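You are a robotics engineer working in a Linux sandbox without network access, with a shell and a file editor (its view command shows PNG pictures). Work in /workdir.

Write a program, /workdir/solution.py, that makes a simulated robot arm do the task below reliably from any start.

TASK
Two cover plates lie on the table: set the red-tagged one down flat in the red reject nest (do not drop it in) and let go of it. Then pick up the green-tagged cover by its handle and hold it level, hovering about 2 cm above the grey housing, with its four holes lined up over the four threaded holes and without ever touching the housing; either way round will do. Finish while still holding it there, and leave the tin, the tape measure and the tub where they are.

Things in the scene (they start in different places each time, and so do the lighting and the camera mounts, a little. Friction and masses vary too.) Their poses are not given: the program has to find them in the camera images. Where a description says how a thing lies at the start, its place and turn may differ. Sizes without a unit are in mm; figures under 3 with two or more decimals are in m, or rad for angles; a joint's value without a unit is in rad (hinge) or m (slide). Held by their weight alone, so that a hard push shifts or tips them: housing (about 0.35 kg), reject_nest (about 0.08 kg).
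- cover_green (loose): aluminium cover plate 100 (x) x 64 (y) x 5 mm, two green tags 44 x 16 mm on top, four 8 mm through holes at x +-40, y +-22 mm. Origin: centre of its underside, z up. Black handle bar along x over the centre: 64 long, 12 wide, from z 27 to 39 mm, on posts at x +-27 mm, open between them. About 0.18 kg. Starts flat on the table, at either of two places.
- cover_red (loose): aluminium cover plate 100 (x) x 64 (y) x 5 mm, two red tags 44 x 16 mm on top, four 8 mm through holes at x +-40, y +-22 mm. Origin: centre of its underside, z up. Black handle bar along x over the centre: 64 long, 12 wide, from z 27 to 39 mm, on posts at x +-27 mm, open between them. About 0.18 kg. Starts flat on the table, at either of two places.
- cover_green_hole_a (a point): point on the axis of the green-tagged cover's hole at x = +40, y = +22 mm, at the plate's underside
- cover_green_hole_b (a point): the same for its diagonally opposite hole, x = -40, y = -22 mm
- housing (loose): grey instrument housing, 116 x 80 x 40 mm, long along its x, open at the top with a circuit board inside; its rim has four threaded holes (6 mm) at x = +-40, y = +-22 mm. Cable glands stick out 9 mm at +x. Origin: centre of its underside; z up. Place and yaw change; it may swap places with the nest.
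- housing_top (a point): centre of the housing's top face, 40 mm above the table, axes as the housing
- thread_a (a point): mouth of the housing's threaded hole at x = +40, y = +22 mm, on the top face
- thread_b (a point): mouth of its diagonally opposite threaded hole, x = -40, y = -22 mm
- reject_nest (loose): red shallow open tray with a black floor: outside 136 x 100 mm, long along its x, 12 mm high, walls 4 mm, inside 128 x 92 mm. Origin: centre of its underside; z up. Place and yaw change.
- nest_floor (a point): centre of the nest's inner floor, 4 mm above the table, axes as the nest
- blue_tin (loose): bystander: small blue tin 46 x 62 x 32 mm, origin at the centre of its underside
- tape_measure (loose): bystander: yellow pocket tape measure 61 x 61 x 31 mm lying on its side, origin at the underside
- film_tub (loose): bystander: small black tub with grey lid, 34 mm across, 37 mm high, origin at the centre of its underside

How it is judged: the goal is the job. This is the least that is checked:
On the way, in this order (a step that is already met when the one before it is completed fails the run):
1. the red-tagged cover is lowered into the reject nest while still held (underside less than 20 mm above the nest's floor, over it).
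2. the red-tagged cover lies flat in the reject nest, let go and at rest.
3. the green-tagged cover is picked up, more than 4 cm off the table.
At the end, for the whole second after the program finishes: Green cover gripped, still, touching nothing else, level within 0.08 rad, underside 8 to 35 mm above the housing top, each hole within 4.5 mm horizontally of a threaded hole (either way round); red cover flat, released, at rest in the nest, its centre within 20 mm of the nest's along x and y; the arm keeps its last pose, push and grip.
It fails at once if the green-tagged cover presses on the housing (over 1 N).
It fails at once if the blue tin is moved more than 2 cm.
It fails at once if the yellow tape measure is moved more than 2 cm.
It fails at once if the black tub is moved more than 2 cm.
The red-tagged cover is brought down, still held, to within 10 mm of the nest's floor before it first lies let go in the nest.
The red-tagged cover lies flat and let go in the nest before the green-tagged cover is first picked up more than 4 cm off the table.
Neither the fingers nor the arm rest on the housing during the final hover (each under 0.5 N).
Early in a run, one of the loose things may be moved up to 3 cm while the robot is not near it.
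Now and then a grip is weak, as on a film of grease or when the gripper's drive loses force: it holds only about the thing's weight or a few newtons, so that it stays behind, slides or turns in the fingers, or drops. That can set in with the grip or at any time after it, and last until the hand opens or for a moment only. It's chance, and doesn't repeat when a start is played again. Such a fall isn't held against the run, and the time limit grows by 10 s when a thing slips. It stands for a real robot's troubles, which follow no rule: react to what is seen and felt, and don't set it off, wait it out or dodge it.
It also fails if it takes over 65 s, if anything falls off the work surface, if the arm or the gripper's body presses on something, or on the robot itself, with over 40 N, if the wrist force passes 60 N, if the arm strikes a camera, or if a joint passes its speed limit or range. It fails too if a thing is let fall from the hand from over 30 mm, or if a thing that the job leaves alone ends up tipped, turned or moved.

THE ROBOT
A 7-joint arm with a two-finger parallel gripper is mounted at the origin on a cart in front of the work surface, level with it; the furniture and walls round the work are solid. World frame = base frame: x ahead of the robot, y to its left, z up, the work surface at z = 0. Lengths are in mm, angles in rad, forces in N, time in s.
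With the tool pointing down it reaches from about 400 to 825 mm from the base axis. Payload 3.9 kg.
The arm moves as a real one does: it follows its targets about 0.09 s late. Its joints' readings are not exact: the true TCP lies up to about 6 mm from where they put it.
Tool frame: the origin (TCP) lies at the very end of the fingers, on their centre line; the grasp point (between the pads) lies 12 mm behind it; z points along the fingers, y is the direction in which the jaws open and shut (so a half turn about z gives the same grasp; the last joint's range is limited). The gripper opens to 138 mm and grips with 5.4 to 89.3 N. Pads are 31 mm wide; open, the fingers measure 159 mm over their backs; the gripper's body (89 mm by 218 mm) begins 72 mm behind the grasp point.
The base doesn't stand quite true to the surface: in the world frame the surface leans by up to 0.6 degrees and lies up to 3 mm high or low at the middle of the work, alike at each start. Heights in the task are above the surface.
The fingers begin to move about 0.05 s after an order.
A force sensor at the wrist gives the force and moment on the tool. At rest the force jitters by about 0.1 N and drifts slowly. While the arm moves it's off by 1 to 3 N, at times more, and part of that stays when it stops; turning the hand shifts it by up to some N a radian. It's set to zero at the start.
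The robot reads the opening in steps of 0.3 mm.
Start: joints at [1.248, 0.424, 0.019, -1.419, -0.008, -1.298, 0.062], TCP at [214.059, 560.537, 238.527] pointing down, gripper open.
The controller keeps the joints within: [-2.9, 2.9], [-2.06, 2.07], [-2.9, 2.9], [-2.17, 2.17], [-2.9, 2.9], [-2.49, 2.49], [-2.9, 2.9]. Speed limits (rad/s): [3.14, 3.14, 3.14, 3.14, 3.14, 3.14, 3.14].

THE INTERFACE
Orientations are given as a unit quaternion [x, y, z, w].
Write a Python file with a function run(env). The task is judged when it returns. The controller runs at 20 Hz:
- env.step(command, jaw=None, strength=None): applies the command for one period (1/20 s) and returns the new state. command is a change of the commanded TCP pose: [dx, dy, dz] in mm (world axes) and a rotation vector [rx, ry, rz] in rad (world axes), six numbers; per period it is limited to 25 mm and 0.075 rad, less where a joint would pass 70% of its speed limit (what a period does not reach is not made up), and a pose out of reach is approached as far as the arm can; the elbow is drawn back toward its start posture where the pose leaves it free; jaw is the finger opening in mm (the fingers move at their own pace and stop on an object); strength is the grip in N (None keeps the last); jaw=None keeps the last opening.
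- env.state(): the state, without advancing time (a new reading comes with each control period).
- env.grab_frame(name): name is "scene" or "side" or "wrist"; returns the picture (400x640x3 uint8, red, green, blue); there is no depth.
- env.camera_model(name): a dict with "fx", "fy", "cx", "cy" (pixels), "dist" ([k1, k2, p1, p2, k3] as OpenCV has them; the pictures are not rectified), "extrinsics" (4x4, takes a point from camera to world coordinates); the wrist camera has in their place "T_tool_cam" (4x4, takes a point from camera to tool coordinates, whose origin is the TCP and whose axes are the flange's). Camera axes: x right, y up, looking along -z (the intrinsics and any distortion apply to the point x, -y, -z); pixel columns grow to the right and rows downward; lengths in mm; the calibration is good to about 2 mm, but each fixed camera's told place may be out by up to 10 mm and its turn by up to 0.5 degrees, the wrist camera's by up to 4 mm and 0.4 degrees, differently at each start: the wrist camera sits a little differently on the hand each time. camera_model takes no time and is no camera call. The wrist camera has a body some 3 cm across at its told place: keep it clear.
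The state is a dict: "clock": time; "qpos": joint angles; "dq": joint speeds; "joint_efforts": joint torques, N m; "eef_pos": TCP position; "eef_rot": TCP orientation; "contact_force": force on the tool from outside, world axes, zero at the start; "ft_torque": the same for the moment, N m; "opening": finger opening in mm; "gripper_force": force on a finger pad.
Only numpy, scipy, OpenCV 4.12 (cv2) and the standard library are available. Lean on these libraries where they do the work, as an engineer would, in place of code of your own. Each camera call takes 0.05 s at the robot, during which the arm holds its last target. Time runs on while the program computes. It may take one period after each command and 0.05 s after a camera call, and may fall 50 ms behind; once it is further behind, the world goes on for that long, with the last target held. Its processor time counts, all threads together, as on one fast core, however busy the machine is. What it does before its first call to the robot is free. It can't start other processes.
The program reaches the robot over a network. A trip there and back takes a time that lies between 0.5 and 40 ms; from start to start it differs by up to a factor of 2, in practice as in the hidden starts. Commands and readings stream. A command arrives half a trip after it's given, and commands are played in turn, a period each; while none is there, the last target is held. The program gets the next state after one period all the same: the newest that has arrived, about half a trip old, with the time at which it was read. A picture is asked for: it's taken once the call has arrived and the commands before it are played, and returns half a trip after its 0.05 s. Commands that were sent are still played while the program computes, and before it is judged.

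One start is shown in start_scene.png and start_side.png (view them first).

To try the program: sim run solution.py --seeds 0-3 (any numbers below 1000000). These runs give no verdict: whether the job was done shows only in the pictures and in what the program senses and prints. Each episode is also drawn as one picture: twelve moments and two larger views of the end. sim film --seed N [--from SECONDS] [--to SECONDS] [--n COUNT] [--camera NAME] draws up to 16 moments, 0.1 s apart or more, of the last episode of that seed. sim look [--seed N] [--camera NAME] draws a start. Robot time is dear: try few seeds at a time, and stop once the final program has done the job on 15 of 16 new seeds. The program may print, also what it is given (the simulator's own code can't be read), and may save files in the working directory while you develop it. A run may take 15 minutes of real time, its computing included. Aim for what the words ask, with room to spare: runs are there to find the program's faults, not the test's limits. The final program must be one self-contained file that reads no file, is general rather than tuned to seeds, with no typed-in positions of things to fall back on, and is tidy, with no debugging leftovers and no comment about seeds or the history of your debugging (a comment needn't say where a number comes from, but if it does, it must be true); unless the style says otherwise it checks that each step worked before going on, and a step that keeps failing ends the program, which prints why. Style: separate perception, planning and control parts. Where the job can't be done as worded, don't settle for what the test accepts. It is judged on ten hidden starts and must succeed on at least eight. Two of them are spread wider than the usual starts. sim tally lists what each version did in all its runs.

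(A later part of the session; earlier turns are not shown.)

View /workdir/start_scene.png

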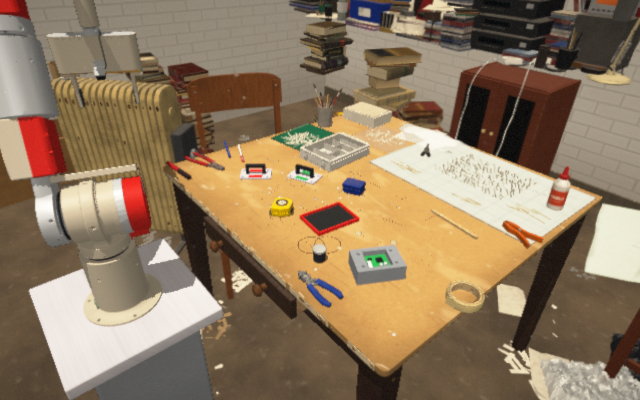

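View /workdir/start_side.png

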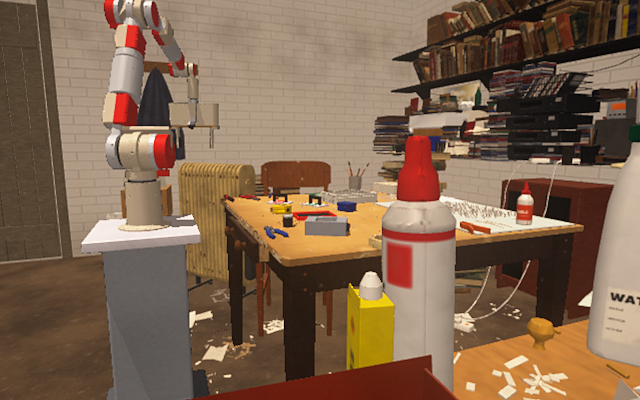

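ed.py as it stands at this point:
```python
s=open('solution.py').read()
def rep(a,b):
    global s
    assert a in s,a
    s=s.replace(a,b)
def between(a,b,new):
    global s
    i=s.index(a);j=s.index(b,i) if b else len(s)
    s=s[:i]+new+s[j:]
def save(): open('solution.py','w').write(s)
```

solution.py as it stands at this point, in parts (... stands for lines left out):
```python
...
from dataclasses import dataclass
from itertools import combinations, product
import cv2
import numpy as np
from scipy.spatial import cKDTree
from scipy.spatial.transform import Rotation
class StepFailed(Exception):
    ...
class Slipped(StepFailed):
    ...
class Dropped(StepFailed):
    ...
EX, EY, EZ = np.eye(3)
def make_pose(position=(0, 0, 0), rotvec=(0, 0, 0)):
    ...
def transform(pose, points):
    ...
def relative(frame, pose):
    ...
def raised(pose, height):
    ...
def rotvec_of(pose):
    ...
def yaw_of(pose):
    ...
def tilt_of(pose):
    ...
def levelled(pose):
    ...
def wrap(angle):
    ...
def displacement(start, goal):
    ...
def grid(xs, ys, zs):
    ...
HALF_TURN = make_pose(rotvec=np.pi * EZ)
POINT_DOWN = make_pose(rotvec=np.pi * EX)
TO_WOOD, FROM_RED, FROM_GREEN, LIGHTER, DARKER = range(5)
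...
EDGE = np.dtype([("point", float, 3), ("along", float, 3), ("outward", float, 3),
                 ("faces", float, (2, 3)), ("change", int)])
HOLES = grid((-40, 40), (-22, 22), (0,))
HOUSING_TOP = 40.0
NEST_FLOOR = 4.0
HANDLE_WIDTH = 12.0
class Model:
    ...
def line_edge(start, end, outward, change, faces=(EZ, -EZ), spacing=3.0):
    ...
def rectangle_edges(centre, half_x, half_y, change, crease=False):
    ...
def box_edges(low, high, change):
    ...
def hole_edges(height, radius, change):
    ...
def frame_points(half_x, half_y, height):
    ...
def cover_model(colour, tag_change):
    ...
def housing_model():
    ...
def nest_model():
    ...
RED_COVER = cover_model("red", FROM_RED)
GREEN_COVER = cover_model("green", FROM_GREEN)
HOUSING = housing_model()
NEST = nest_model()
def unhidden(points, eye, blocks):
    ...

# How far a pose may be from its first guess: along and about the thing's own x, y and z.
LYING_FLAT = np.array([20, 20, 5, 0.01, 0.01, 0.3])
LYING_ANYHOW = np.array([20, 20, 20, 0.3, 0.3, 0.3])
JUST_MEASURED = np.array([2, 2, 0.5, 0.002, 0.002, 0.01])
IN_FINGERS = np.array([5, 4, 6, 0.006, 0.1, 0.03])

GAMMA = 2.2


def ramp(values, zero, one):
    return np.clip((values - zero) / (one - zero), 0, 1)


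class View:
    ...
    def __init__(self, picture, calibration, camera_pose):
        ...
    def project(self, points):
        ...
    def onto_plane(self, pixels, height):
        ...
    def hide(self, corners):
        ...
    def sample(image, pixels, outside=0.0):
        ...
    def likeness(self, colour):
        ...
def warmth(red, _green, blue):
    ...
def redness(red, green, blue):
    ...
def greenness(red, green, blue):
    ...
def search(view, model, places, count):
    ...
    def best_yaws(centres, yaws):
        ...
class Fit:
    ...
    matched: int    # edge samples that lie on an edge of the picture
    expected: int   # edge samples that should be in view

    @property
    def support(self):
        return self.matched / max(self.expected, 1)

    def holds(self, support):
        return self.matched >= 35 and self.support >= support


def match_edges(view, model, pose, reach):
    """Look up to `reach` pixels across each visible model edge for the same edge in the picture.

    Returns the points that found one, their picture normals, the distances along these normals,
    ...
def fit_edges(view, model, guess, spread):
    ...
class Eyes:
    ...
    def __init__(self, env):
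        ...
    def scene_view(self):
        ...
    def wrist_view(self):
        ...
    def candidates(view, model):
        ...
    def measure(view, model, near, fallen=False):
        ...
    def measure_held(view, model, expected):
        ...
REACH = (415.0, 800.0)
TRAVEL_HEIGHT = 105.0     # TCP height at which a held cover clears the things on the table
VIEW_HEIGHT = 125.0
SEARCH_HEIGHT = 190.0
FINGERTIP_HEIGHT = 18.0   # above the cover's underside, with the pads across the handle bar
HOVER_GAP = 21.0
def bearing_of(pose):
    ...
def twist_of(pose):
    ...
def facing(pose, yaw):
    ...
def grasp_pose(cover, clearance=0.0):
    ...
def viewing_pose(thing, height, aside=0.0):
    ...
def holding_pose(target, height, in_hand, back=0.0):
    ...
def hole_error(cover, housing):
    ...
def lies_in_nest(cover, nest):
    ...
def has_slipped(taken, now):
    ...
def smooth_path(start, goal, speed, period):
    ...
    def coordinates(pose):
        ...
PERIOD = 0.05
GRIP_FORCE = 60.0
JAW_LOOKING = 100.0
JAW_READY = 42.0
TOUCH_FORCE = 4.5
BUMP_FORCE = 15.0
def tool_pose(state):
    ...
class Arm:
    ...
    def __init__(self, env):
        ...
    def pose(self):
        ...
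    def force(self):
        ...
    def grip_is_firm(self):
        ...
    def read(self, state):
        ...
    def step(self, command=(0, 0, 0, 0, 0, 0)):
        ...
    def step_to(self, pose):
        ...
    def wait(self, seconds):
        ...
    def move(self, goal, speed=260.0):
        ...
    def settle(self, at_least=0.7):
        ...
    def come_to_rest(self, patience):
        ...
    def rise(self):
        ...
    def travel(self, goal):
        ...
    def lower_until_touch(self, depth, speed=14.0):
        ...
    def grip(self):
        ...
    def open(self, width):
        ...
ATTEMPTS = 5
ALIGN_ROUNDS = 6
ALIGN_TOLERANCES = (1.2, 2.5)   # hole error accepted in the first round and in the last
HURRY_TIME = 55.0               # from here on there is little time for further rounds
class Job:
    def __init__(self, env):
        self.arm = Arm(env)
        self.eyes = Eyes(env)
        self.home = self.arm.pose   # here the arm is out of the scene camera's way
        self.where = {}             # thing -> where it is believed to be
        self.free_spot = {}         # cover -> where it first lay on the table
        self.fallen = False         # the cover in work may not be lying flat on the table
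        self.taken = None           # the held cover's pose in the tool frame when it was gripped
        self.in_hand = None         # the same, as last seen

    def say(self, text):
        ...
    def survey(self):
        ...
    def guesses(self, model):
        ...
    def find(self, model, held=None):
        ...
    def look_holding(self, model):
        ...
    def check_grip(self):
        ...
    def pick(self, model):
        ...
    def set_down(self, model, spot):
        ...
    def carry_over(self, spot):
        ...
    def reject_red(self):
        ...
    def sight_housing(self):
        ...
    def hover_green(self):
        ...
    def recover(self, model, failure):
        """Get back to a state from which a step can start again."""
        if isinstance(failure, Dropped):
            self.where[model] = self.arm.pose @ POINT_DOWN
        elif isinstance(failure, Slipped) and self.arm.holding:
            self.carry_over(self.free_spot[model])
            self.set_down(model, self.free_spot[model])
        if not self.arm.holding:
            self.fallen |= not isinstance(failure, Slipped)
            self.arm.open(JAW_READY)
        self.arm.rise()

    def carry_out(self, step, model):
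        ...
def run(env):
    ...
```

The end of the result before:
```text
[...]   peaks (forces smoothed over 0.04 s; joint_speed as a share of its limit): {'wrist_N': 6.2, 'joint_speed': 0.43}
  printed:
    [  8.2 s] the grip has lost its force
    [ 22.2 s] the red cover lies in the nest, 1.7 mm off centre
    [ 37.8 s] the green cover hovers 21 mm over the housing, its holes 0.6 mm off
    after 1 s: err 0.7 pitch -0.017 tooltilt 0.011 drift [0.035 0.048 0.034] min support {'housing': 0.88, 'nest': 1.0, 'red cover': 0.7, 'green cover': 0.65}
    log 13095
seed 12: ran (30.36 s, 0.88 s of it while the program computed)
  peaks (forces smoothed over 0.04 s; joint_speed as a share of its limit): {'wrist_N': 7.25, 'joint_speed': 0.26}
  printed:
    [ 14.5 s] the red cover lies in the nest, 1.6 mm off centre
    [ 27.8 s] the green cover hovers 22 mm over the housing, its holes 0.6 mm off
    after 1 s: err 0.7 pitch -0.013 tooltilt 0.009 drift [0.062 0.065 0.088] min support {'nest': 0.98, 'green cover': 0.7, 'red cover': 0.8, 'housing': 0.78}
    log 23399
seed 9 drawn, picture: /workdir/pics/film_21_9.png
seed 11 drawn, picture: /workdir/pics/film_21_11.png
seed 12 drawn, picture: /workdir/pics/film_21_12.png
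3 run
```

```bash
cd /workdir; python3 - <<'E'
from ed import *
rep("elif isinstance(failure, Slipped) and self.arm.holding:","elif self.arm.holding and (isinstance(failure, Slipped) or self.in_hand is None):")
rep("# the same, as last seen","# the same as last seen, or None if it was not recognised")
rep("GAMMA = 2.2\n","GAMMA = 2.2   # turns pixel values into amounts of light\n")
rep('''    def holds(self, support):
''','''    def holds(self, support):
        """Whether enough of the model, and at least this share of it, is borne out."""
''')
save()
E
python3 -m pyflakes solution.py 2>&1 | head; sed -n '/^def fit_edges/,/^class Eyes/p' solution.py | head -3; sed -n '/^# Control/,$p' solution.py; sim run solution.py --seeds 100-103
```

```text
def fit_edges(view, model, guess, spread):
    """Refine a pose by robust Gauss-Newton steps, matching the edges anew before each one."""
    steps = np.diag([0.1, 0.1, 0.1, 1e-3, 1e-3, 1e-3])
# Control
# ---------------------------------------------------------------------------------------------

PERIOD = 0.05
GRIP_FORCE = 60.0
JAW_LOOKING = 100.0
JAW_READY = 42.0
TOUCH_FORCE = 4.5
BUMP_FORCE = 15.0


def tool_pose(state):
    return make_pose(state["eef_pos"], Rotation.from_quat(state["eef_rot"]).as_rotvec())


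class Arm:
    """Moves the tool and the fingers, and watches the grip and the wrist force meanwhile."""

    def __init__(self, env):
        self.env = env
        self.state = env.state()
        self.target = self.pose
        self.jaw = JAW_LOOKING
        self.holding = False

    @property
    def pose(self):
        return tool_pose(self.state)

    @property
    def force(self):
        return np.array(self.state["contact_force"])

    @property
    def grip_is_firm(self):
        return self.state["gripper_force"] > 0.6 * GRIP_FORCE

    def read(self, state):
        self.state = state
        if self.holding and state["opening"] < HANDLE_WIDTH / 2:
            self.holding = False
            raise Dropped("the cover slipped out of the fingers")

    def step(self, command=(0, 0, 0, 0, 0, 0)):
        self.read(self.env.step(np.asarray(command, float), jaw=self.jaw, strength=GRIP_FORCE))

    def step_to(self, pose):
        command, self.target = displacement(self.target, pose), pose
        self.step(command)

    def wait(self, seconds):
        for _ in range(round(seconds / PERIOD)):
            self.step()

    def move(self, goal, speed=260.0):
        """Follow a smooth path to the goal; back off upwards if something is in the way."""
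        unloaded = max(self.force[2], 0)
        for pose in smooth_path(self.target, goal, speed, PERIOD):
            self.step_to(pose)
            if self.force[2] - unloaded > BUMP_FORCE:
                self.step_to(raised(self.pose, 5))
                raise StepFailed("the hand met something on its way")

    def settle(self, at_least=0.7):
        """Wait until the arm stands still, and reckon the next move from where it stopped.

        The joints creep through their friction for a while after a move. Correcting them
        during that time sets the arm swinging.
        """
        self.wait(at_least - 0.15)
        for _ in range(6):
            before = self.pose
            self.wait(0.15)
            if np.linalg.norm(displacement(before, self.pose)[:3]) < 0.5:
                break
        self.target = self.pose

    def come_to_rest(self, patience):
        """Wait without sending commands until the tool has stayed in one place for a second.

        Every command, even a zero one, draws the elbow on and so keeps the joints creeping.
        Camera calls let the time pass with the joint targets held.
        """
        start, times, places = self.state["clock"], [], []
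        while self.state["clock"] < start + patience:
            self.env.grab_frame("wrist")
            self.read(self.env.state())
            times.append(self.state["clock"])
            places.append(self.state["eef_pos"])
            last_second = np.array(places)[np.array(times) > times[-1] - 1]
            if times[-1] > start + 1.4 and np.linalg.norm(np.ptp(last_second, axis=0)) < 0.5:
                break
        self.target = self.pose

    def rise(self):
        if self.target[2, 3] < TRAVEL_HEIGHT - 5:
            self.move(raised(self.target, TRAVEL_HEIGHT - self.target[2, 3]))

    def travel(self, goal):
        self.rise()
        self.move(goal)
        self.settle()

    def lower_until_touch(self, depth, speed=14.0):
        """Creep down until the wrist feels support; returns whether it did within the depth."""
        unloaded = self.force[2]
        for _ in range(int(depth / (speed * PERIOD))):
            self.step_to(raised(self.target, -speed * PERIOD))
            if self.force[2] - unloaded > TOUCH_FORCE:
                self.step_to(raised(self.target, 2 * speed * PERIOD))
                return True
        return False

    def grip(self):
        """Close the fingers; returns whether they stopped on something as wide as the handle."""
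        self.jaw = 0.0
        self.wait(0.2)
        for _ in range(20):
            before = self.state["opening"]
            self.wait(0.1)
            if abs(self.state["opening"] - before) < 0.2:
                break
        self.holding = abs(self.state["opening"] - HANDLE_WIDTH) < 3
        return self.holding

    def open(self, width):
        self.holding = False
        self.jaw = width
        for _ in range(40):
            if abs(self.state["opening"] - width) < 4:
                return
            self.step()


# ---------------------------------------------------------------------------------------------
# The job
# ---------------------------------------------------------------------------------------------

ATTEMPTS = 5
ALIGN_ROUNDS = 6
ALIGN_TOLERANCES = (1.2, 2.5)   # hole error accepted in the first round and in the last
HURRY_TIME = 55.0               # from here on there is little time for further rounds


class Job:
    def __init__(self, env):
        self.arm = Arm(env)
        self.eyes = Eyes(env)
        self.home = self.arm.pose   # here the arm is out of the scene camera's way
        self.where = {}             # thing -> where it is believed to be
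        self.free_spot = {}         # cover -> where it first lay on the table
        self.fallen = False         # the cover in work may not be lying flat on the table
        self.taken = None           # the held cover's pose in the tool frame when it was gripped
        self.in_hand = None         # the same as last seen, or None if it was not recognised

    def say(self, text):
        print(f"[{self.arm.state['clock']:5.1f} s] {text}")

    def survey(self):
        view = self.eyes.scene_view()
        for model in (RED_COVER, GREEN_COVER, NEST, HOUSING):
            for pose in self.eyes.candidates(view, model)[:1]:
                self.where[model] = pose

    def guesses(self, model):
        """Places to look for a thing: where it was, then where a new scene picture suggests."""
        if model in self.where:
            yield self.where[model]
        self.say(f"looking for the {model.name} again with the scene camera")
        self.arm.travel(self.home)
        yield from self.eyes.candidates(self.eyes.scene_view(), model)

    def find(self, model, held=None):
        """Measure a thing with the wrist camera, looking past the held cover if there is one."""
        fallen = self.fallen and held is None
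        for guess in self.guesses(model):
            guess = facing(guess, bearing_of(guess))
            for height in (SEARCH_HEIGHT, VIEW_HEIGHT) if fallen else (VIEW_HEIGHT, SEARCH_HEIGHT):
                self.arm.travel(viewing_pose(guess, height, aside=105 if held else 0))
                view, _ = self.look_holding(held) if held else self.eyes.wrist_view()
                pose = self.eyes.measure(view, model, guess, fallen)
                if pose is not None:
                    # Outwards, with a bias towards the way round that the hand already has.
                    self.where[model] = facing(pose, bearing_of(pose) + twist_of(guess) / 4)
                    return self.where[model]
        raise StepFailed(f"the cameras do not show the {model.name}")

    def look_holding(self, model):
        """Measure the held cover; returns the wrist view and the cover's pose."""
        view, tool = self.eyes.wrist_view()
        cover = self.eyes.measure_held(view, model, tool @ self.in_hand)
        if cover is None:
            self.in_hand = None
            raise Slipped(f"the {model.name} is not where the fingers took it")
        self.in_hand = relative(tool, cover)
        return view, cover

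    def check_grip(self):
        if not self.arm.grip_is_firm:
            raise Slipped("the grip has lost its force")
        if has_slipped(self.taken, self.in_hand):
            raise Slipped("the cover has moved in the fingers")

    def pick(self, model):
        """Grip a cover by its handle and check that it comes along."""
        self.arm.jaw = JAW_LOOKING
        cover = self.find(model)
        if tilt_of(cover) > 0.7:
            raise StepFailed(f"the {model.name} leans too far to be gripped")
        self.free_spot.setdefault(model, cover)
        self.arm.jaw = JAW_READY
        if self.fallen:
            self.arm.move(grasp_pose(cover, 85))
        self.arm.move(grasp_pose(cover, 45))
        self.arm.open(JAW_READY)
        self.arm.move(grasp_pose(cover), speed=55)
        self.arm.wait(0.3)
        if not self.arm.grip():
            raise StepFailed(f"the fingers missed the handle of the {model.name}")
        self.taken = self.in_hand = relative(grasp_pose(cover), cover)
        try:
            self.look_holding(model)
            self.taken = self.in_hand
            self.arm.move(raised(self.arm.target, 12))
            self.arm.wait(0.15)
            self.look_holding(model)
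            self.check_grip()
        except Slipped:
            self.set_down(model, cover)
            raise
        self.fallen = False

    def set_down(self, model, spot):
        """Lower the held cover onto a spot below it, and let go once it is supported."""
        gap, in_hand = (40, self.taken) if self.in_hand is None else (7, self.in_hand)
        gap = np.clip((self.arm.pose @ in_hand)[2, 3] - spot[2, 3], 0, gap)
        self.arm.move(raised(spot, gap) @ np.linalg.inv(in_hand), speed=70)
        self.arm.wait(0.3)
        if not self.arm.lower_until_touch(gap + 11):
            # A weak grip slides before the wrist feels anything, so the camera has to tell.
            self.in_hand = in_hand
            _, cover = self.look_holding(model)
            if not has_slipped(in_hand, self.in_hand) or cover[2, 3] > spot[2, 3] + 8:
                raise StepFailed(f"the {model.name} found no support")
        self.arm.open(JAW_READY)
        self.where[model] = spot

    def carry_over(self, spot):
        self.arm.rise()
        self.arm.move(holding_pose(spot, TRAVEL_HEIGHT - FINGERTIP_HEIGHT, self.taken))

    def reject_red(self):
        if not self.arm.holding:
            self.pick(RED_COVER)
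        nest = self.find(NEST, held=RED_COVER)
        self.carry_over(nest)
        self.set_down(RED_COVER, raised(levelled(nest), NEST_FLOOR))

        self.arm.rise()
        self.arm.jaw = JAW_LOOKING
        self.arm.move(viewing_pose(nest, VIEW_HEIGHT))
        self.arm.wait(0.2)
        view, _ = self.eyes.wrist_view()
        fit = fit_edges(view, RED_COVER, self.where[RED_COVER], LYING_ANYHOW)
        cover = fit.pose if fit.holds(0.48) else self.eyes.measure(view, RED_COVER, nest, fallen=True)
        nest = self.eyes.measure(view, NEST, nest)
        if cover is None or nest is None or not lies_in_nest(cover, nest):
            self.fallen = True
            raise StepFailed("the red cover is not seen lying flat in the nest")
        self.say("the red cover lies in the nest, {:.1f} mm off centre".format(
            np.linalg.norm(relative(nest, cover)[:2, 3])))

    def sight_housing(self):
        """Measure the held green cover and the housing under it in one picture."""
        view, cover = self.look_holding(GREEN_COVER)
        self.check_grip()
        fit = fit_edges(view, HOUSING, self.where[HOUSING], JUST_MEASURED)
        if not fit.holds(0.45):
            raise StepFailed("the housing is not seen under the green cover")
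        self.where[HOUSING] = fit.pose
        return cover, fit.pose

    def hover_green(self):
        if not self.arm.holding:
            self.pick(GREEN_COVER)
        housing = self.find(HOUSING, held=GREEN_COVER)
        self.check_grip()

        # From a little way back, two of the threaded holes still show beyond the cover.
        self.arm.move(holding_pose(housing, HOUSING_TOP + 2 * HOVER_GAP, self.in_hand, back=25), speed=120)
        self.arm.settle()
        _, housing = self.sight_housing()

        for tolerance in np.linspace(*ALIGN_TOLERANCES, ALIGN_ROUNDS):
            late = self.arm.state["clock"] > HURRY_TIME
            self.arm.move(holding_pose(housing, HOUSING_TOP + HOVER_GAP, self.in_hand), speed=40)
            self.arm.come_to_rest(patience=1.8 if late else 3.5)
            cover, housing = self.sight_housing()
            error, gap = hole_error(cover, housing), cover[2, 3] - housing[2, 3] - HOUSING_TOP
            lined_up = error < (ALIGN_TOLERANCES[1] if late else tolerance)
            if lined_up and abs(gap - HOVER_GAP) < 4 and tilt_of(cover) < 0.03:
                self.say(f"the green cover hovers {gap:.0f} mm over the housing, its holes {error:.1f} mm off")
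                return
        raise StepFailed("the holes do not line up")

    def recover(self, model, failure):
        """Get back to a state from which a step can start again."""
        if isinstance(failure, Dropped):
            self.where[model] = self.arm.pose @ POINT_DOWN
        elif self.arm.holding and (isinstance(failure, Slipped) or self.in_hand is None):
            self.carry_over(self.free_spot[model])
            self.set_down(model, self.free_spot[model])
        if not self.arm.holding:
            self.fallen |= not isinstance(failure, Slipped)
            self.arm.open(JAW_READY)
        self.arm.rise()

    def carry_out(self, step, model):
        """Do a step, recovering and trying again when it fails; returns whether it was done."""
        failure = None
        for _ in range(ATTEMPTS):
            try:
                if failure:
                    self.recover(model, failure)
                step()
                return True
            except StepFailed as error:
                failure = error
                self.say(str(failure))
        self.say(f"giving up on the {model.name} after {ATTEMPTS} attempts: {failure}")
        return False


def run(env):
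    cv2.setNumThreads(1)
    job = Job(env)
    job.survey()
    if job.carry_out(job.reject_red, RED_COVER):
        job.carry_out(job.hover_green, GREEN_COVER)
seed 100: ran (32.19 s, 0.77 s of it while the program computed)
  peaks (forces smoothed over 0.04 s; joint_speed as a share of its limit): {'wrist_N': 5.71, 'joint_speed': 0.43}
  printed:
    [ 14.8 s] the red cover lies in the nest, 1.1 mm off centre
    [ 30.8 s] the green cover hovers 20 mm over the housing, its holes 0.9 mm off
seed 101: ran (36.29 s, 0.84 s of it while the program computed)
  peaks (forces smoothed over 0.04 s; joint_speed as a share of its limit): {'wrist_N': 7.62, 'joint_speed': 0.26}
  printed:
    [  8.0 s] the grip has lost its force
    [ 21.1 s] the red cover lies in the nest, 2.1 mm off centre
    [ 34.9 s] the green cover hovers 21 mm over the housing, its holes 0.8 mm off
seed 102: ran (31.32 s, 0.66 s of it while the program computed)
  peaks (forces smoothed over 0.04 s; joint_speed as a share of its limit): {'wrist_N': 10.18, 'joint_speed': 0.31}
  printed:
    [ 15.1 s] the red cover lies in the nest, 1.3 mm off centre
    [ 30.0 s] the green cover hovers 21 mm over the housing, its holes 0.4 mm off
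seed 103: ran (38.3 s, 0.82 s of it while the program computed)
  peaks (forces smoothed over 0.04 s; joint_speed as a share of its limit): {'wrist_N': 6.13, 'joint_speed': 0.28}
  printed:
    [ 15.0 s] the red cover lies in the nest, 1.1 mm off centre
    [ 22.8 s] the grip has lost its force
    [ 36.9 s] the green cover hovers 20 mm over the housing, its holes 0.5 mm off
seed 100 drawn, picture: /workdir/pics/film_25_100.png
seed 101 drawn, picture: /workdir/pics/film_25_101.png
seed 102 drawn, picture: /workdir/pics/film_25_102.png
seed 103 drawn, picture: /workdir/pics/film_25_103.png
4 run
```

```bash
cd /workdir; sim run solution.py --seeds 104-109 | grep -v drawn;  sim run solution.py --seeds 110-115 | grep -v drawn
```

```text
seed 104: ran (52.88 s, 0.86 s of it while the program computed)
  peaks (forces smoothed over 0.04 s; joint_speed as a share of its limit): {'wrist_N': 7.56, 'joint_speed': 0.29}
  printed:
    [ 15.5 s] the red cover lies in the nest, 1.5 mm off centre
    [ 23.5 s] the grip has lost its force
    [ 32.9 s] the cover has moved in the fingers
    [ 51.5 s] the green cover hovers 21 mm over the housing, its holes 0.3 mm off
seed 105: ran (31.98 s, 0.6 s of it while the program computed)
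  peaks (forces smoothed over 0.04 s; joint_speed as a share of its limit): {'wrist_N': 5.61, 'joint_speed': 0.32}
  printed:
    [ 14.6 s] the red cover lies in the nest, 2.1 mm off centre
    [ 30.6 s] the green cover hovers 21 mm over the housing, its holes 0.3 mm off
seed 106: ran (31.17 s, 0.62 s of it while the program computed)
  peaks (forces smoothed over 0.04 s; joint_speed as a share of its limit): {'wrist_N': 6.99, 'joint_speed': 0.44}
  printed:
    [ 15.3 s] the red cover lies in the nest, 2.1 mm off centre
    [ 29.8 s] the green cover hovers 21 mm over the housing, its holes 1.1 mm off
seed 107: ran (28.92 s, 0.68 s of it while the program computed)
  peaks (forces smoothed over 0.04 s; joint_speed as a share of its limit): {'wrist_N': 10.95, 'joint_speed': 0.44}
  printed:
    [ 14.6 s] the red cover lies in the nest, 2.8 mm off centre
    [ 27.6 s] the green cover hovers 21 mm over the housing, its holes 0.8 mm off
seed 108: ran (31.86 s, 0.78 s of it while the program computed)
  peaks (forces smoothed over 0.04 s; joint_speed as a share of its limit): {'wrist_N': 7.66, 'joint_speed': 0.27}
  printed:
    [ 15.1 s] the red cover lies in the nest, 0.5 mm off centre
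    [ 30.5 s] the green cover hovers 21 mm over the housing, its holes 0.5 mm off
seed 109: ran (60.6 s, 1.03 s of it while the program computed)
  peaks (forces smoothed over 0.04 s; joint_speed as a share of its limit): {'wrist_N': 7.83, 'joint_speed': 0.26}
  printed:
    [ 14.9 s] the red cover lies in the nest, 3.1 mm off centre
    [ 25.1 s] the cover has moved in the fingers
    [ 39.4 s] the grip has lost its force
    [ 59.2 s] the green cover hovers 21 mm over the housing, its holes 0.3 mm off
6 run
seed 110: ran (40.64 s, 0.82 s of it while the program computed)
  peaks (forces smoothed over 0.04 s; joint_speed as a share of its limit): {'wrist_N': 6.3, 'joint_speed': 0.43}
  printed:
    [  8.9 s] the grip has lost its force
    [ 23.3 s] the red cover lies in the nest, 2.4 mm off centre
    [ 39.3 s] the green cover hovers 21 mm over the housing, its holes 0.3 mm off
seed 111: ran (29.78 s, 0.73 s of it while the program computed)
  peaks (forces smoothed over 0.04 s; joint_speed as a share of its limit): {'wrist_N': 7.36, 'joint_speed': 0.35}
  printed:
    [ 14.6 s] the red cover lies in the nest, 2.3 mm off centre
    [ 28.4 s] the green cover hovers 22 mm over the housing, its holes 0.4 mm off
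seed 112: ran (36.38 s, 0.68 s of it while the program computed)
  peaks (forces smoothed over 0.04 s; joint_speed as a share of its limit): {'wrist_N': 7.95, 'joint_speed': 0.45}
  printed:
    [ 15.5 s] the red cover lies in the nest, 2.0 mm off centre
    [ 35.0 s] the green cover hovers 21 mm over the housing, its holes 0.7 mm off
seed 113: ran (42.72 s, 0.91 s of it while the program computed)
  peaks (forces smoothed over 0.04 s; joint_speed as a share of its limit): {'wrist_N': 7.94, 'joint_speed': 0.24}
  printed:
    [ 14.8 s] the red cover lies in the nest, 2.0 mm off centre
    [ 24.2 s] the cover has moved in the fingers
    [ 41.4 s] the green cover hovers 22 mm over the housing, its holes 0.6 mm off
seed 114: ran (37.99 s, 0.69 s of it while the program computed)
  peaks (forces smoothed over 0.04 s; joint_speed as a share of its limit): {'wrist_N': 5.38, 'joint_speed': 0.43}
  printed:
    [ 14.9 s] the red cover lies in the nest, 3.4 mm off centre
    [ 36.6 s] the green cover hovers 21 mm over the housing, its holes 1.1 mm off
seed 115: ran (30.42 s, 0.67 s of it while the program computed)
  peaks (forces smoothed over 0.04 s; joint_speed as a share of its limit): {'wrist_N': 9.13, 'joint_speed': 0.45}
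  printed:
    [ 14.9 s] the red cover lies in the nest, 3.0 mm off centre
    [ 29.1 s] the green cover hovers 21 mm over the housing, its holes 0.5 mm off
6 run
```

```bash
cd /workdir; python3 -c "
import cv2,glob,numpy as np
I=[]
for s in range(100,116):
    f=cv2.imread(glob.glob(f'pics/film_*_{s}.png')[0])
    z=lambda a:cv2.resize(a,(240,220),interpolation=cv2.INTER_CUBIC)
    r=np.hstack([z(f[85:180,85:225]),z(f[535:630,985:1125]),z(f[790:1020,150:400]),z(f[830:990,830:1040])])
    cv2.putText(r,str(s),(4,210),0,.7,(0,0,0),2);I.append(r)
cv2.imwrite('t.png',np.vstack([np.hstack(I[k:k+2]) for k in range(0,16,2)]))"
p=$(sim film --seed 109 --from 23 --to 45 --n 16 --camera wrist | grep -o '/workdir.*png'); cp $p m.png; sim tally solution.py
```

View /workdir/t.png

View /workdir/m.png

```text
versions 1-1: 1 runs
version 2, probe.py: 1 runs, on seeds 0; peak wrist force 2 N, highest fall 0 mm, largest shift of a thing to be left alone 0 mm
version 3, dev.py: 1 runs, on seeds 0; peak wrist force 5 N, highest fall 1 mm, largest shift of a thing to be left alone 0 mm
version 4, probe.py: 1 runs, on seeds 1; peak wrist force 2 N, highest fall 0 mm, largest shift of a thing to be left alone 0 mm
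version 5, dev.py: 4 runs, on seeds 1-4; peak wrist force 12 N, highest fall 0 mm, largest shift of a thing to be left alone 0 mm
version 6, dev.py: 5 runs, on seeds 3,5-8; peak wrist force 10 N, highest fall 45 mm, largest shift of a thing to be left alone 0 mm
version 7, inj.py: 1 runs, on seeds 9; peak wrist force 11 N, highest fall 0 mm, largest shift of a thing to be left alone 0 mm
version 8, inj.py: 1 runs, on seeds 10; peak wrist force 9 N, highest fall 11 mm, largest shift of a thing to be left alone 0 mm
version 9, inj.py: 1 runs, on seeds 11; peak wrist force 9 N, highest fall 0 mm, largest shift of a thing to be left alone 0 mm
version 10, inj.py: 1 runs, on seeds 6; peak wrist force 6 N, highest fall 53 mm, largest shift of a thing to be left alone 0 mm
version 11, inj.py: 1 runs, on seeds 7; peak wrist force 8 N, highest fall 24 mm, largest shift of a thing to be left alone 0 mm
version 12, dev.py: 3 runs, on seeds 9,11-12; peak wrist force 7 N, highest fall 0 mm, largest shift of a thing to be left alone 0 mm
version 13, solution.py as it stands: 16 runs, on seeds 100-115; peak wrist force 11 N, highest fall 0 mm, largest shift of a thing to be left alone 0 mm
```

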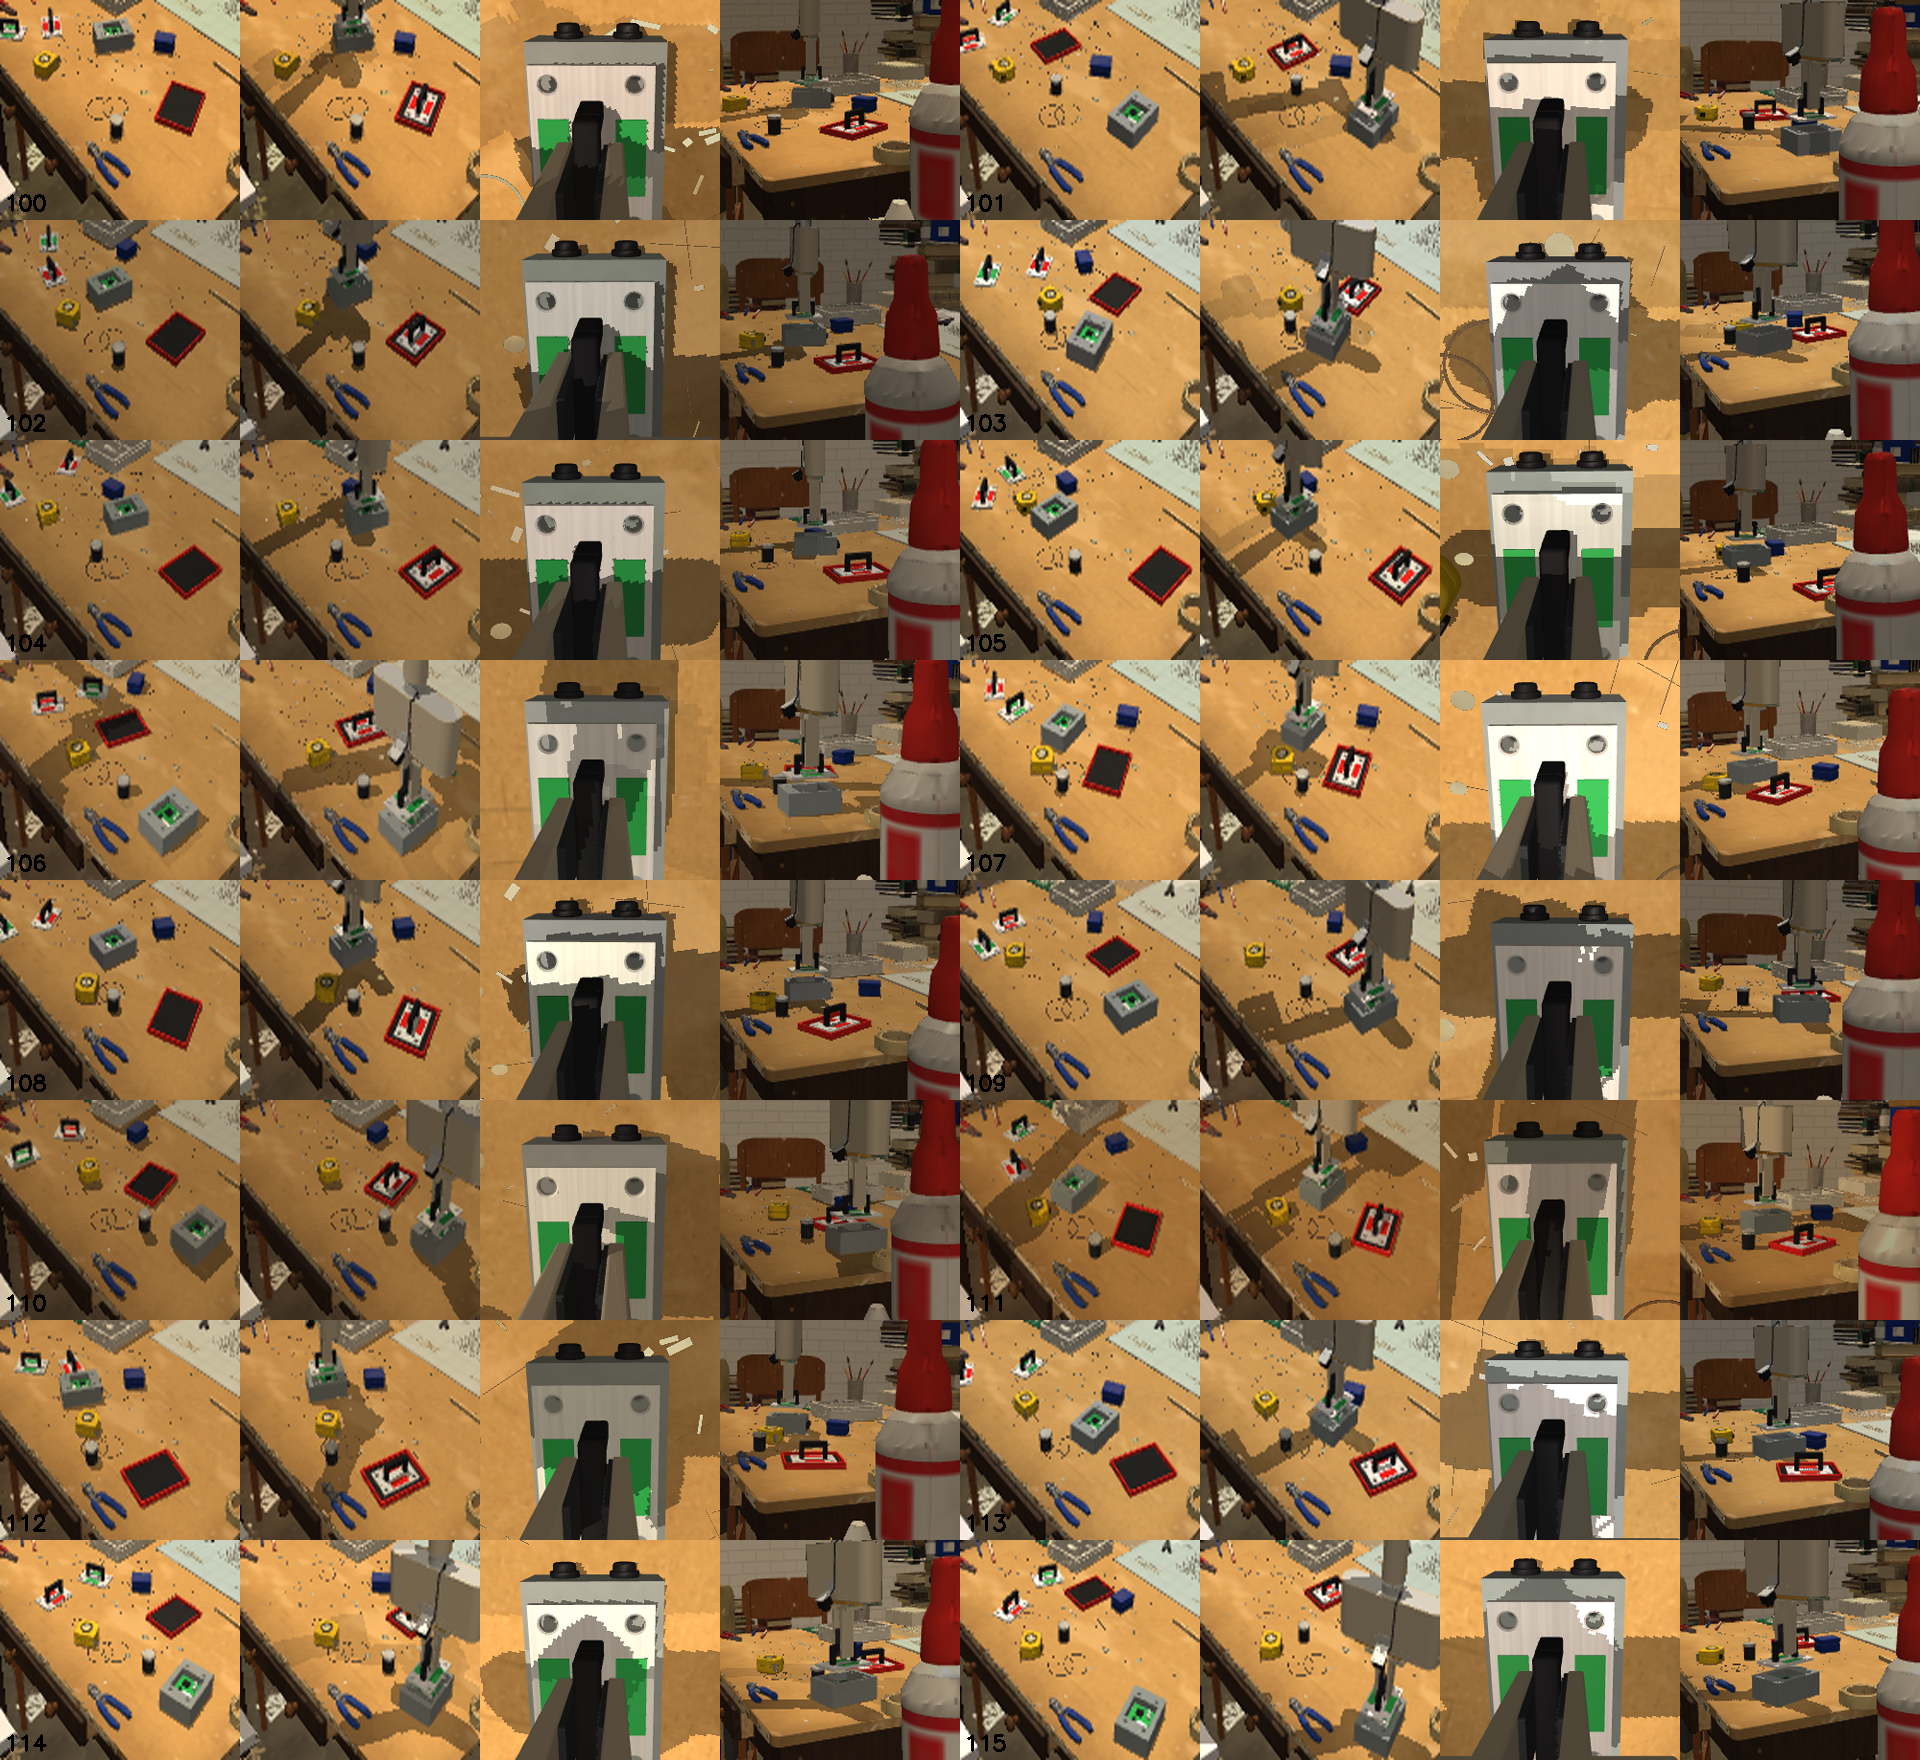

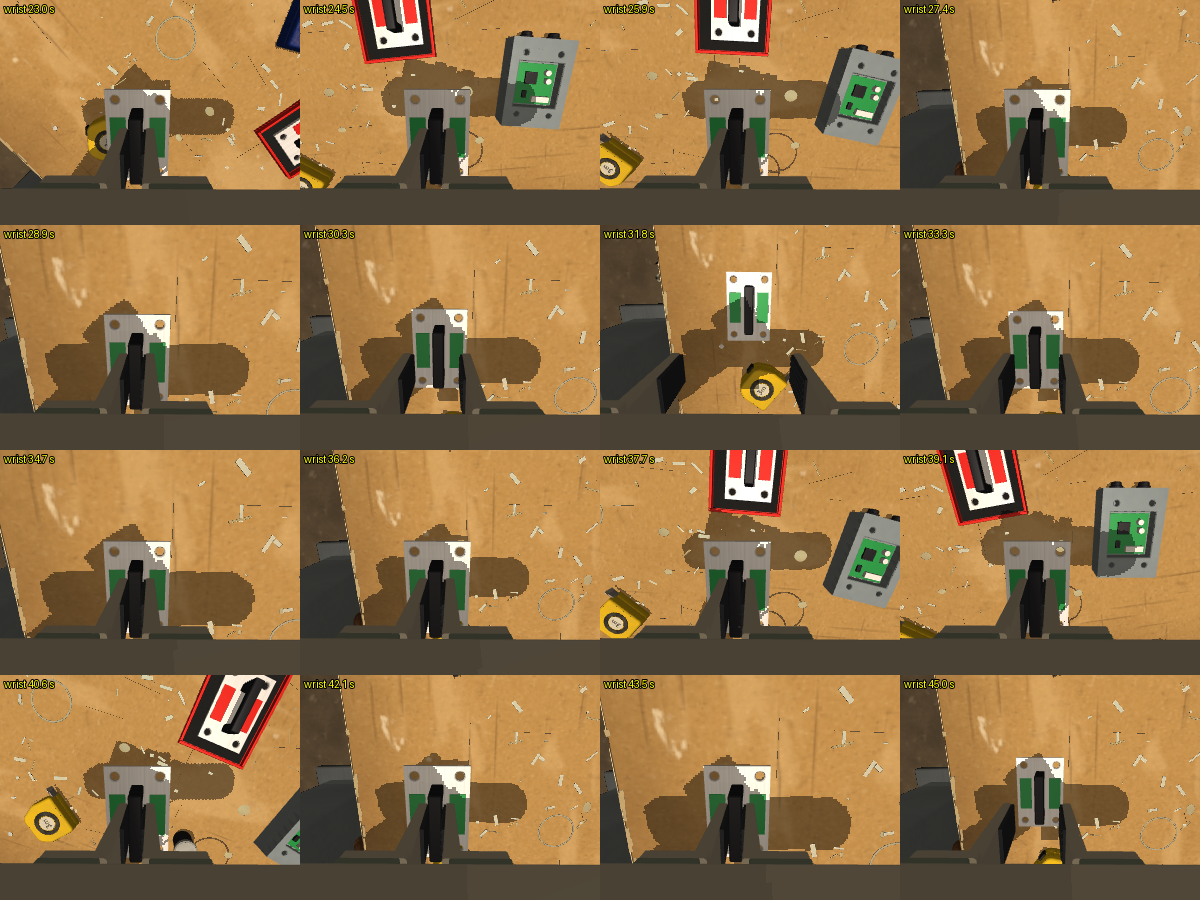

